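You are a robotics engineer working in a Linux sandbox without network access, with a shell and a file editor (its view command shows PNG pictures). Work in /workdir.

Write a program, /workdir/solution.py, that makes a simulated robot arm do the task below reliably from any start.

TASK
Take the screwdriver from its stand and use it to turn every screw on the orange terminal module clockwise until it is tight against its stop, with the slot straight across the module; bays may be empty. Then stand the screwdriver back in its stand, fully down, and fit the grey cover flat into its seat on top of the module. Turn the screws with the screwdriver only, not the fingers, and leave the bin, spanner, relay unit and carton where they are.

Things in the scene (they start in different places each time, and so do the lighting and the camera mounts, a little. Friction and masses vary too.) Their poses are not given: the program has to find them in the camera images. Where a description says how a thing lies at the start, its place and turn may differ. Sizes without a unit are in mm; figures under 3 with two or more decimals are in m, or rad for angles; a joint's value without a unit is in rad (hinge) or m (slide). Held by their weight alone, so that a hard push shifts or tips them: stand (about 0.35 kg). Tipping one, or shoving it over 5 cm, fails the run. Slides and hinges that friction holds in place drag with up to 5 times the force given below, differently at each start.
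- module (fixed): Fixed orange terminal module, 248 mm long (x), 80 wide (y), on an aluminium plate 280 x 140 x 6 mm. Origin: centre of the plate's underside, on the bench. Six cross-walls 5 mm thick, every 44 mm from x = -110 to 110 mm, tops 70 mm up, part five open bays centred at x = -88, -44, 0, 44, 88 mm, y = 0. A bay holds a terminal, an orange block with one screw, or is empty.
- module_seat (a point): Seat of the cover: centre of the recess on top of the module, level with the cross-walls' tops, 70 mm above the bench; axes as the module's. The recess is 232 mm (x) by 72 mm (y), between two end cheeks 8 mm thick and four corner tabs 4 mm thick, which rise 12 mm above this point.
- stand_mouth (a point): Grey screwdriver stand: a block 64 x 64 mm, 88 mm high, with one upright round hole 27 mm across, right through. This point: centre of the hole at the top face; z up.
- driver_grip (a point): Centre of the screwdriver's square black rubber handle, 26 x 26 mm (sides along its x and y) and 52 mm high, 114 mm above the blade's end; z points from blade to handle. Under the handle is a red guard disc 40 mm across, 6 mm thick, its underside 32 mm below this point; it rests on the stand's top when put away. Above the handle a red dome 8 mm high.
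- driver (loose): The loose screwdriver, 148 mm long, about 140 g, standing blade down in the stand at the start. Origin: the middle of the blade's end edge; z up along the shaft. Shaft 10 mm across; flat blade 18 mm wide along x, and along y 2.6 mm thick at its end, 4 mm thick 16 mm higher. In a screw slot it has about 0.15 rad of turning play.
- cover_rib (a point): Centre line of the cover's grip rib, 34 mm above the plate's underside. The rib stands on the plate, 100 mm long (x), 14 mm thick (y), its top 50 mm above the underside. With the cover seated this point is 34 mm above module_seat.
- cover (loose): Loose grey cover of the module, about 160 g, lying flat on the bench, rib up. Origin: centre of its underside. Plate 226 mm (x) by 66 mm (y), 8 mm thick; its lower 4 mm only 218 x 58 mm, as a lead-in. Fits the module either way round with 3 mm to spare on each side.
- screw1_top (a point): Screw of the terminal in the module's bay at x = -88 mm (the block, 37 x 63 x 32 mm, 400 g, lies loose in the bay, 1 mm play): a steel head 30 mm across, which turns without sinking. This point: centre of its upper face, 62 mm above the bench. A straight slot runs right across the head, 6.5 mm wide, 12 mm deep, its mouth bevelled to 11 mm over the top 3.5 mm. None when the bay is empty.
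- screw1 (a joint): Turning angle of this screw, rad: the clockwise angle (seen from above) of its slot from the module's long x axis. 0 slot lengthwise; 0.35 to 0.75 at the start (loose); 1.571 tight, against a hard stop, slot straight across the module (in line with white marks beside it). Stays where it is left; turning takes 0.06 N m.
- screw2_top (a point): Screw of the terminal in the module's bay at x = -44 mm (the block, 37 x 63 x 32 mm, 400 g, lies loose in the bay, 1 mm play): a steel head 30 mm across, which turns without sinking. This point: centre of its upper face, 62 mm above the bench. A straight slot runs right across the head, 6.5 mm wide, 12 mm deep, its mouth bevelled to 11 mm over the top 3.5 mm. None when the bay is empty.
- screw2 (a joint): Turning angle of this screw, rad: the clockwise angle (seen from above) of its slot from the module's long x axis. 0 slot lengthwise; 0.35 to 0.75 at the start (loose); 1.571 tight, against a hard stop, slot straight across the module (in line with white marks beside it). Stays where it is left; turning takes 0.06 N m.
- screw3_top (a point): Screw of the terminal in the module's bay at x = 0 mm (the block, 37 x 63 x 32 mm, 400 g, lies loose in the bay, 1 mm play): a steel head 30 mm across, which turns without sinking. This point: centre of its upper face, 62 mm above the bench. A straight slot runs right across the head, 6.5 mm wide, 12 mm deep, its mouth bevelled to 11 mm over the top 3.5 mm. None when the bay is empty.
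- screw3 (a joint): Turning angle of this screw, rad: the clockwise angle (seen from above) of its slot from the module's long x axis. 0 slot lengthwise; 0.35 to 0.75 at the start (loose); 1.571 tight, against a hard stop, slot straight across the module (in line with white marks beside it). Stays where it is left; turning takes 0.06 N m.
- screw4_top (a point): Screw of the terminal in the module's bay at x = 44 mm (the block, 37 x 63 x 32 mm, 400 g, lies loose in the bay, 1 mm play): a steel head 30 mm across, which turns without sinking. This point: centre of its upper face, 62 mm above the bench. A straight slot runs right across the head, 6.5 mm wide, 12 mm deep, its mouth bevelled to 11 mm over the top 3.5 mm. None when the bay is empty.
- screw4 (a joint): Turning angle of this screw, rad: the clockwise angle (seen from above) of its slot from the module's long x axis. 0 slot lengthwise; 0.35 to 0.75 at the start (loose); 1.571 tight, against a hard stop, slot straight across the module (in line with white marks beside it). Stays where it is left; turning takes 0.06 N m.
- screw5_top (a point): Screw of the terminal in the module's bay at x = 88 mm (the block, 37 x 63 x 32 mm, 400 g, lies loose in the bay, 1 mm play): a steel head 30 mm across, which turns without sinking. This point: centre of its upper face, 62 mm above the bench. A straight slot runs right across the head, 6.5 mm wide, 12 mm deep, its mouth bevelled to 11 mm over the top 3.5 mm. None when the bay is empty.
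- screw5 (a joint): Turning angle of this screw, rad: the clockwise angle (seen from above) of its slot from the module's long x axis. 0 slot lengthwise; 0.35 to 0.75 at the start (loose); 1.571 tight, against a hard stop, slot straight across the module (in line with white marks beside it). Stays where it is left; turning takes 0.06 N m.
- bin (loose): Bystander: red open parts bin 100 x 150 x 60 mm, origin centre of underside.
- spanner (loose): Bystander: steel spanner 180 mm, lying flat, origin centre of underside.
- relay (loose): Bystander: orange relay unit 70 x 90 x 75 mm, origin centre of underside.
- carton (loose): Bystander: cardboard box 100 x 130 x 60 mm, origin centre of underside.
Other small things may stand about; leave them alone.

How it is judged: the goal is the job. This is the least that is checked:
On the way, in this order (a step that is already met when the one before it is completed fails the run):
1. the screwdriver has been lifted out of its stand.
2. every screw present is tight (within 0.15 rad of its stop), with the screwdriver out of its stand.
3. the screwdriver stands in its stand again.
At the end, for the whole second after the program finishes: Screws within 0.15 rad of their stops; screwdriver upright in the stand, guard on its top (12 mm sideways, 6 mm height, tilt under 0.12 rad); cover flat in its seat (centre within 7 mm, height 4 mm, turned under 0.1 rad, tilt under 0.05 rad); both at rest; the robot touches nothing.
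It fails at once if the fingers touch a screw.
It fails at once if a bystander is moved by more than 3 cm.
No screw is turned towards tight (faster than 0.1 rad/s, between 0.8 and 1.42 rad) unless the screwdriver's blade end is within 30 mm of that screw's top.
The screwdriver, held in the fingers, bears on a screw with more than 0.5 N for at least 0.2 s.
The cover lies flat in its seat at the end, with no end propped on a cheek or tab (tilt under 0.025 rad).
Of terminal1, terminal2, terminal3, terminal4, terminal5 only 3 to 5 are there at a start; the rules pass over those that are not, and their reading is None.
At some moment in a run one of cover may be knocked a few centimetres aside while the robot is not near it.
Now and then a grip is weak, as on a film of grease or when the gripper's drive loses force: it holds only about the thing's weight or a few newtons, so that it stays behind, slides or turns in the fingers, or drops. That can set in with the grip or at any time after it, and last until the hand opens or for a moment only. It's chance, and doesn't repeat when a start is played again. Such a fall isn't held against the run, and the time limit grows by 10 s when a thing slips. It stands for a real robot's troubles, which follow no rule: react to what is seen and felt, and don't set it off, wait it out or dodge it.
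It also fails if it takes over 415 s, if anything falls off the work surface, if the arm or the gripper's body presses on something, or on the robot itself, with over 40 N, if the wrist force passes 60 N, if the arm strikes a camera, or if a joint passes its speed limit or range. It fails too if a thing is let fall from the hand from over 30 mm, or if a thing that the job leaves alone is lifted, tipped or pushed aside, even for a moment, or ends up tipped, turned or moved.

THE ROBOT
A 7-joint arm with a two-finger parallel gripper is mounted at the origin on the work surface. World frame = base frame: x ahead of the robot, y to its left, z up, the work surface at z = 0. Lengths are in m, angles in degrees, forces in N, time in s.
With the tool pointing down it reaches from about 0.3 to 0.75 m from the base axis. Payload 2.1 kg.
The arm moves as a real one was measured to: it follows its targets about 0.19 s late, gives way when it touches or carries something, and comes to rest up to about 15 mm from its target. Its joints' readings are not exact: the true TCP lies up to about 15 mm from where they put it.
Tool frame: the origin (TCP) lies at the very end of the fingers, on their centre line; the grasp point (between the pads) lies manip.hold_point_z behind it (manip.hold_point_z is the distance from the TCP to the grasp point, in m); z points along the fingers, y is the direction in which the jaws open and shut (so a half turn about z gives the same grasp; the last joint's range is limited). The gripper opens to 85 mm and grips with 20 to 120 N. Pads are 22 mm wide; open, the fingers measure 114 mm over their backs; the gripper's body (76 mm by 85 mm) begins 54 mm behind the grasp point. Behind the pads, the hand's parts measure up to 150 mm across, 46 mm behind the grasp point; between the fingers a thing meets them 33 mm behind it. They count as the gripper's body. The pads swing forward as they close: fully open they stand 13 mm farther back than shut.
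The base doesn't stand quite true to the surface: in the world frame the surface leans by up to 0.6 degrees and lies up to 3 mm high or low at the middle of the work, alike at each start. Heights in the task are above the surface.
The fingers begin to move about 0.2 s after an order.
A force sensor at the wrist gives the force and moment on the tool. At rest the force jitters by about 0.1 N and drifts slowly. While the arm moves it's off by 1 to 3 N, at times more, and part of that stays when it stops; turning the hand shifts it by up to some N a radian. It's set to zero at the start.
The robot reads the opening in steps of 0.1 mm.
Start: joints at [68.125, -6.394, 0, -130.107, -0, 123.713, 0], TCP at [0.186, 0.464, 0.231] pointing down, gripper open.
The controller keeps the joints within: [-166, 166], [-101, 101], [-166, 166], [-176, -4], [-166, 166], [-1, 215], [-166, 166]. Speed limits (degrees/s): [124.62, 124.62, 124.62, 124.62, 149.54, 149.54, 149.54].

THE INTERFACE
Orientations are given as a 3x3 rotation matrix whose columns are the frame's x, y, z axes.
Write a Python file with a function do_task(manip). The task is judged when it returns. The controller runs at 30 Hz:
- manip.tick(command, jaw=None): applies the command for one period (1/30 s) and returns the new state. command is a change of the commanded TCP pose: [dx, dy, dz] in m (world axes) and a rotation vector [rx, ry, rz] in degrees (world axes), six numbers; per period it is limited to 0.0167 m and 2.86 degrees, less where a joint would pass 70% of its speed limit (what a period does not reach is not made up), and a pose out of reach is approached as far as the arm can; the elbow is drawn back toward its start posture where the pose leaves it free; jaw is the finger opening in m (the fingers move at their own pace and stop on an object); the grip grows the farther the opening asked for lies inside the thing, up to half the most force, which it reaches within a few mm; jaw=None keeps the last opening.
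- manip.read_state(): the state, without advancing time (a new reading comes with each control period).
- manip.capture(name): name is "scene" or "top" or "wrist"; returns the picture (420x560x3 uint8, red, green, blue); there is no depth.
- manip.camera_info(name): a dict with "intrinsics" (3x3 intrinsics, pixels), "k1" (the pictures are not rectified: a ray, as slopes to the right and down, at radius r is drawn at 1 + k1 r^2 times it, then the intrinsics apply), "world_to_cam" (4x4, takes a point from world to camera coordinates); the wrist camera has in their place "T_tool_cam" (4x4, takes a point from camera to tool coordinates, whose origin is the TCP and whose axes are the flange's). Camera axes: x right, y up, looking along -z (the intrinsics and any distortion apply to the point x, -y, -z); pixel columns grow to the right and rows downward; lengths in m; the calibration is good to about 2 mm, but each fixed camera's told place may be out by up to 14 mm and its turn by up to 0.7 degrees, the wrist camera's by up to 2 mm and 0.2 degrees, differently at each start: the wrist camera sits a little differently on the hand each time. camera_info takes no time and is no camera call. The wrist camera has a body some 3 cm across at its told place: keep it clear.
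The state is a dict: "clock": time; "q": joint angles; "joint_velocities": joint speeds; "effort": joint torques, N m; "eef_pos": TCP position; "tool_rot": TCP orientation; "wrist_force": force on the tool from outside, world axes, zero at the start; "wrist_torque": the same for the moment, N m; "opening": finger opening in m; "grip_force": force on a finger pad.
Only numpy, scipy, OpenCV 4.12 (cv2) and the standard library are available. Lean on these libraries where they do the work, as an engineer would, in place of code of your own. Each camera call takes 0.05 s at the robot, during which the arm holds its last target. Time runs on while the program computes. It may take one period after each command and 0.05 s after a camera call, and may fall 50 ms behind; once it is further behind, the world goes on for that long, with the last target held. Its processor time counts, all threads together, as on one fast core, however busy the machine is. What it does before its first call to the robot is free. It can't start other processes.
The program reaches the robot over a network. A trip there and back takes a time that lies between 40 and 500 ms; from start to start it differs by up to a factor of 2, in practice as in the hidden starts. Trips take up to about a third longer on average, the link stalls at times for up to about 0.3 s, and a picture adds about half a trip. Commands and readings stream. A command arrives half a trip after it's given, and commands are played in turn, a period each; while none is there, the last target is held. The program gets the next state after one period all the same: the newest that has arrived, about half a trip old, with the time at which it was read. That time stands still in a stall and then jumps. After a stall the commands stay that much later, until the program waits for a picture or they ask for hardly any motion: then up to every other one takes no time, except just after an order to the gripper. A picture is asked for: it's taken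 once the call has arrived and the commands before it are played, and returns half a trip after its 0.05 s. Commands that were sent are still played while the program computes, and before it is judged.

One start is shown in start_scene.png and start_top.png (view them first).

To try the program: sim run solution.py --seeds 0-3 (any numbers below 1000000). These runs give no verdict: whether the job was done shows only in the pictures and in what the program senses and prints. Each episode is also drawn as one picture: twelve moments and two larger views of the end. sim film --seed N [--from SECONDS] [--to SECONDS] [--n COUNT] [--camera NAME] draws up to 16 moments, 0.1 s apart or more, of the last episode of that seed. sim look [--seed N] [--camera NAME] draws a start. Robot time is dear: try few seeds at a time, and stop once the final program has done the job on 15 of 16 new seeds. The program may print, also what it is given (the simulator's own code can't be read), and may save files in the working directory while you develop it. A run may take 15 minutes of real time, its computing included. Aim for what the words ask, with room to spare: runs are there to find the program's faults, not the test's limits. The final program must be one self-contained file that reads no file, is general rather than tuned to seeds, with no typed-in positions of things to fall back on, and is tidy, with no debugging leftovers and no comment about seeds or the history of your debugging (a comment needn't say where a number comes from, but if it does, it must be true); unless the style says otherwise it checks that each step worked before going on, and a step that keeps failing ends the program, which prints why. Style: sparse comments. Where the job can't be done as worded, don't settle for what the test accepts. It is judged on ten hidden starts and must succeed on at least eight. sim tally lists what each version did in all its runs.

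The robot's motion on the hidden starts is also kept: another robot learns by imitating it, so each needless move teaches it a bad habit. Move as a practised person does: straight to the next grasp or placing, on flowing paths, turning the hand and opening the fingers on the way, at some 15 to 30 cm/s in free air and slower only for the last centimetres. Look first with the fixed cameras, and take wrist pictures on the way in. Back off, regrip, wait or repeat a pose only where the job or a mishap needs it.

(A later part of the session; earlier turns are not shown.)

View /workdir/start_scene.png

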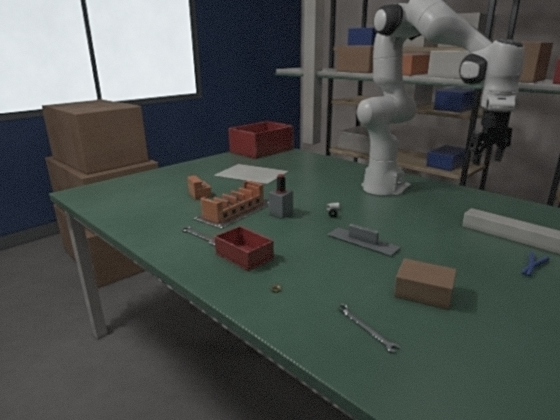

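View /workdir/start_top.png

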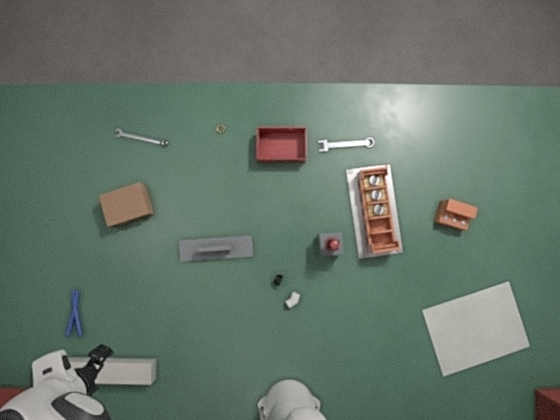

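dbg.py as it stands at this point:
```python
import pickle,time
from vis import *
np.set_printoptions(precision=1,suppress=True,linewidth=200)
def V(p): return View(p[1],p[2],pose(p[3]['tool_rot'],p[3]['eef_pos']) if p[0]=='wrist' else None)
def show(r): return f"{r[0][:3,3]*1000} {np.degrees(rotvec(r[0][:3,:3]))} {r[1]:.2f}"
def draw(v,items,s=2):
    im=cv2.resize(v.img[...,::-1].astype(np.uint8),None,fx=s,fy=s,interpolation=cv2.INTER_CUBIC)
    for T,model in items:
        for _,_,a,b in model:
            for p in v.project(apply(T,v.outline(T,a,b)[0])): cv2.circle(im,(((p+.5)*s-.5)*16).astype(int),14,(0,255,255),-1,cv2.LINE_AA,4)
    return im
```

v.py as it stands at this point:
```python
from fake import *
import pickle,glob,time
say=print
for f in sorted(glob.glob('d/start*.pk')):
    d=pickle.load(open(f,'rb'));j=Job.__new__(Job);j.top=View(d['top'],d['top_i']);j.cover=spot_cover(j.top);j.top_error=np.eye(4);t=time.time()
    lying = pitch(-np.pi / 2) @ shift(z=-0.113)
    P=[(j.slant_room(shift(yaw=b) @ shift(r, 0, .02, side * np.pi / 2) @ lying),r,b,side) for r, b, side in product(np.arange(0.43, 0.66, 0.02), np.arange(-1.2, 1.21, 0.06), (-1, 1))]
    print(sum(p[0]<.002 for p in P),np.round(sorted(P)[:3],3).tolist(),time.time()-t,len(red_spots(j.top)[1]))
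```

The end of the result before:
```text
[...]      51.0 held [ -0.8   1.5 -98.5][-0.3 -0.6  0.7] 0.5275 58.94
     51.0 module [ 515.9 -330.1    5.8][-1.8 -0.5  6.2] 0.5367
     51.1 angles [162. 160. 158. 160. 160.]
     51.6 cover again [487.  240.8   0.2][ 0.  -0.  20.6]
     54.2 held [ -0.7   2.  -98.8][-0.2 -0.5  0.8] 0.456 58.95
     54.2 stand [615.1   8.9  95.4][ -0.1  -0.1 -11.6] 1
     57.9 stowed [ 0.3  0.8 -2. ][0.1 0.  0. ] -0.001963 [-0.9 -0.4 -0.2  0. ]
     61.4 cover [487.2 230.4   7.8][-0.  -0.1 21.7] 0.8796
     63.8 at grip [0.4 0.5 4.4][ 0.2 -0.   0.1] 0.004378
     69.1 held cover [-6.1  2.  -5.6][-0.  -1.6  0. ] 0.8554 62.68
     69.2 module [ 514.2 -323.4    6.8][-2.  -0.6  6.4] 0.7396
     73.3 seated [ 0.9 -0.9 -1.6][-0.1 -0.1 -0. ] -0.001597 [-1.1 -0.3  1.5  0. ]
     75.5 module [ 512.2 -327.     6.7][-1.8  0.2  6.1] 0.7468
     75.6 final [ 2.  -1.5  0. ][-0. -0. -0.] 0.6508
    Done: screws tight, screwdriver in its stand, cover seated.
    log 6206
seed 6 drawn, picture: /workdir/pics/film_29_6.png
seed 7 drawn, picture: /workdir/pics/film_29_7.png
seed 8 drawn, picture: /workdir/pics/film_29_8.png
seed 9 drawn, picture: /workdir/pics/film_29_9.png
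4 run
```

```bash
cd /workdir; cat > v.py <<'E'
from dbg import *
say=print
rows=[]
for tag,m in ((1752,shift(.4683,-.2457,.0055,-.11)),(2108,shift(.5679,.2923,.007,.11)),(6206,shift(.5122,-.327,.0067,.106)),(1184,shift(.5671,-.2195,.0044,-.092))):
    pics=pickle.load(open(f'd/r_{tag}.pk','rb'))[1]
    v=V(pics[-1]);v.ignore(m@shift(z=.07),COVER[0][2]+COVER[0][3]);m,s=v.fit(v.search([m],MODULE,.008),MODULE,(.01,.01,.005,.02,.02,.03));v.covered[:]=0
    c,s2=v.fit(m@shift(z=.07),COVER,(.005,.005,1e-4,1e-4,1e-4,.02));print(show((m,s)),show((inv(m)@c,s2)))
    im=draw(v,[(m,[(0,0,[box(232,72,82,82)],[]),(0,0,[box(248,80,82,82)],[])]),(c,[(0,0,[box(226,66,8,8)],[])])],4)
    u=v.project(apply(m,[[-.11,0,.08],[.11,0,.08]])).astype(int)*4
    w=V(pics[-2]);T,sh=w.fit(w.search([w.tool@FLIP@shift(.013,0,-.026)],COVER,.008),COVER,(.005,.002,.004,.004,.04,.01));w.ignore(T,COVER[0][2]+COVER[0][3]);w.ignore(w.tool@FLIP,[box(50,150,0,70)]);m2,_=w.fit(w.search([m],MODULE,.012),MODULE,(.01,.01,.002,.006,.006,.03))
    im2=draw(w,[(T,COVER),(m2,MODULE)],2)
    rows.append(np.hstack([np.vstack([im[:240,u[0,0]-380:u[0,0]+380],im[u[1,1]-100:u[1,1]+100,u[1,0]-380:u[1,0]+380]]),im2[:440,130:1000]]))
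cv2.imwrite('d/m.png',np.vstack(rows))
for tag in (5007,2108):
    L=pickle.load(open(f'd/r_{tag}.pk','rb'))[0];print([(round(l[2]['clock']),round(l[2]['grip_force'])) for l in L[200:900:20]])
E
python3 v.py
```

View /workdir/d/m.png

```text
[ 468.3 -245.7    5.6] [-1.3 -0.7 -6.4] 0.84 [ 3.2  0.6 70. ] [-0.  -0.  -0.1] 0.66
[567.9 292.2   7.1] [-0.  -1.5  6.3] 0.92 [-1.9  2.3 70. ] [-0.  -0.  -0.1] 0.67
[ 512.1 -327.     6.7] [-1.6  0.4  6.2] 0.88 [ 1.9 -1.2 70. ] [-0.  -0.  -0.1] 0.65
[ 567.  -219.5    4.5] [-1.5 -0.3 -5.3] 0.89 [ 3.5 -0.9 69.9] [-0.  0.  0.] 0.66
[(8, 59), (9, 59), (10, 60), (10, 59), (11, 59), (12, 59), (13, 59), (13, 59), (14, 60), (15, 60), (15, 60), (16, 60), (17, 62), (17, 59), (18, 59), (19, 59), (20, 59), (21, 59), (21, 60), (22, 60), (23, 60), (23, 60), (24, 60), (25, 59), (25, 59), (27, 59), (27, 59), (29, 59), (29, 59), (30, 59), (30, 59), (31, 59), (32, 59), (33, 0), (34, 59)]
[(9, 0), (10, 60), (10, 46), (11, 46), (12, 46), (12, 46), (14, 46), (14, 46), (15, 46), (16, 46), (16, 46), (17, 46), (18, 46), (18, 46), (19, 46), (20, 46), (20, 45), (21, 45), (22, 45), (23, 45), (24, 45), (24, 45), (25, 46), (26, 45), (26, 46), (27, 55), (28, 45), (28, 45), (30, 45), (30, 45), (31, 45), (32, 45), (33, 45), (34, 45), (34, 45)]
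```

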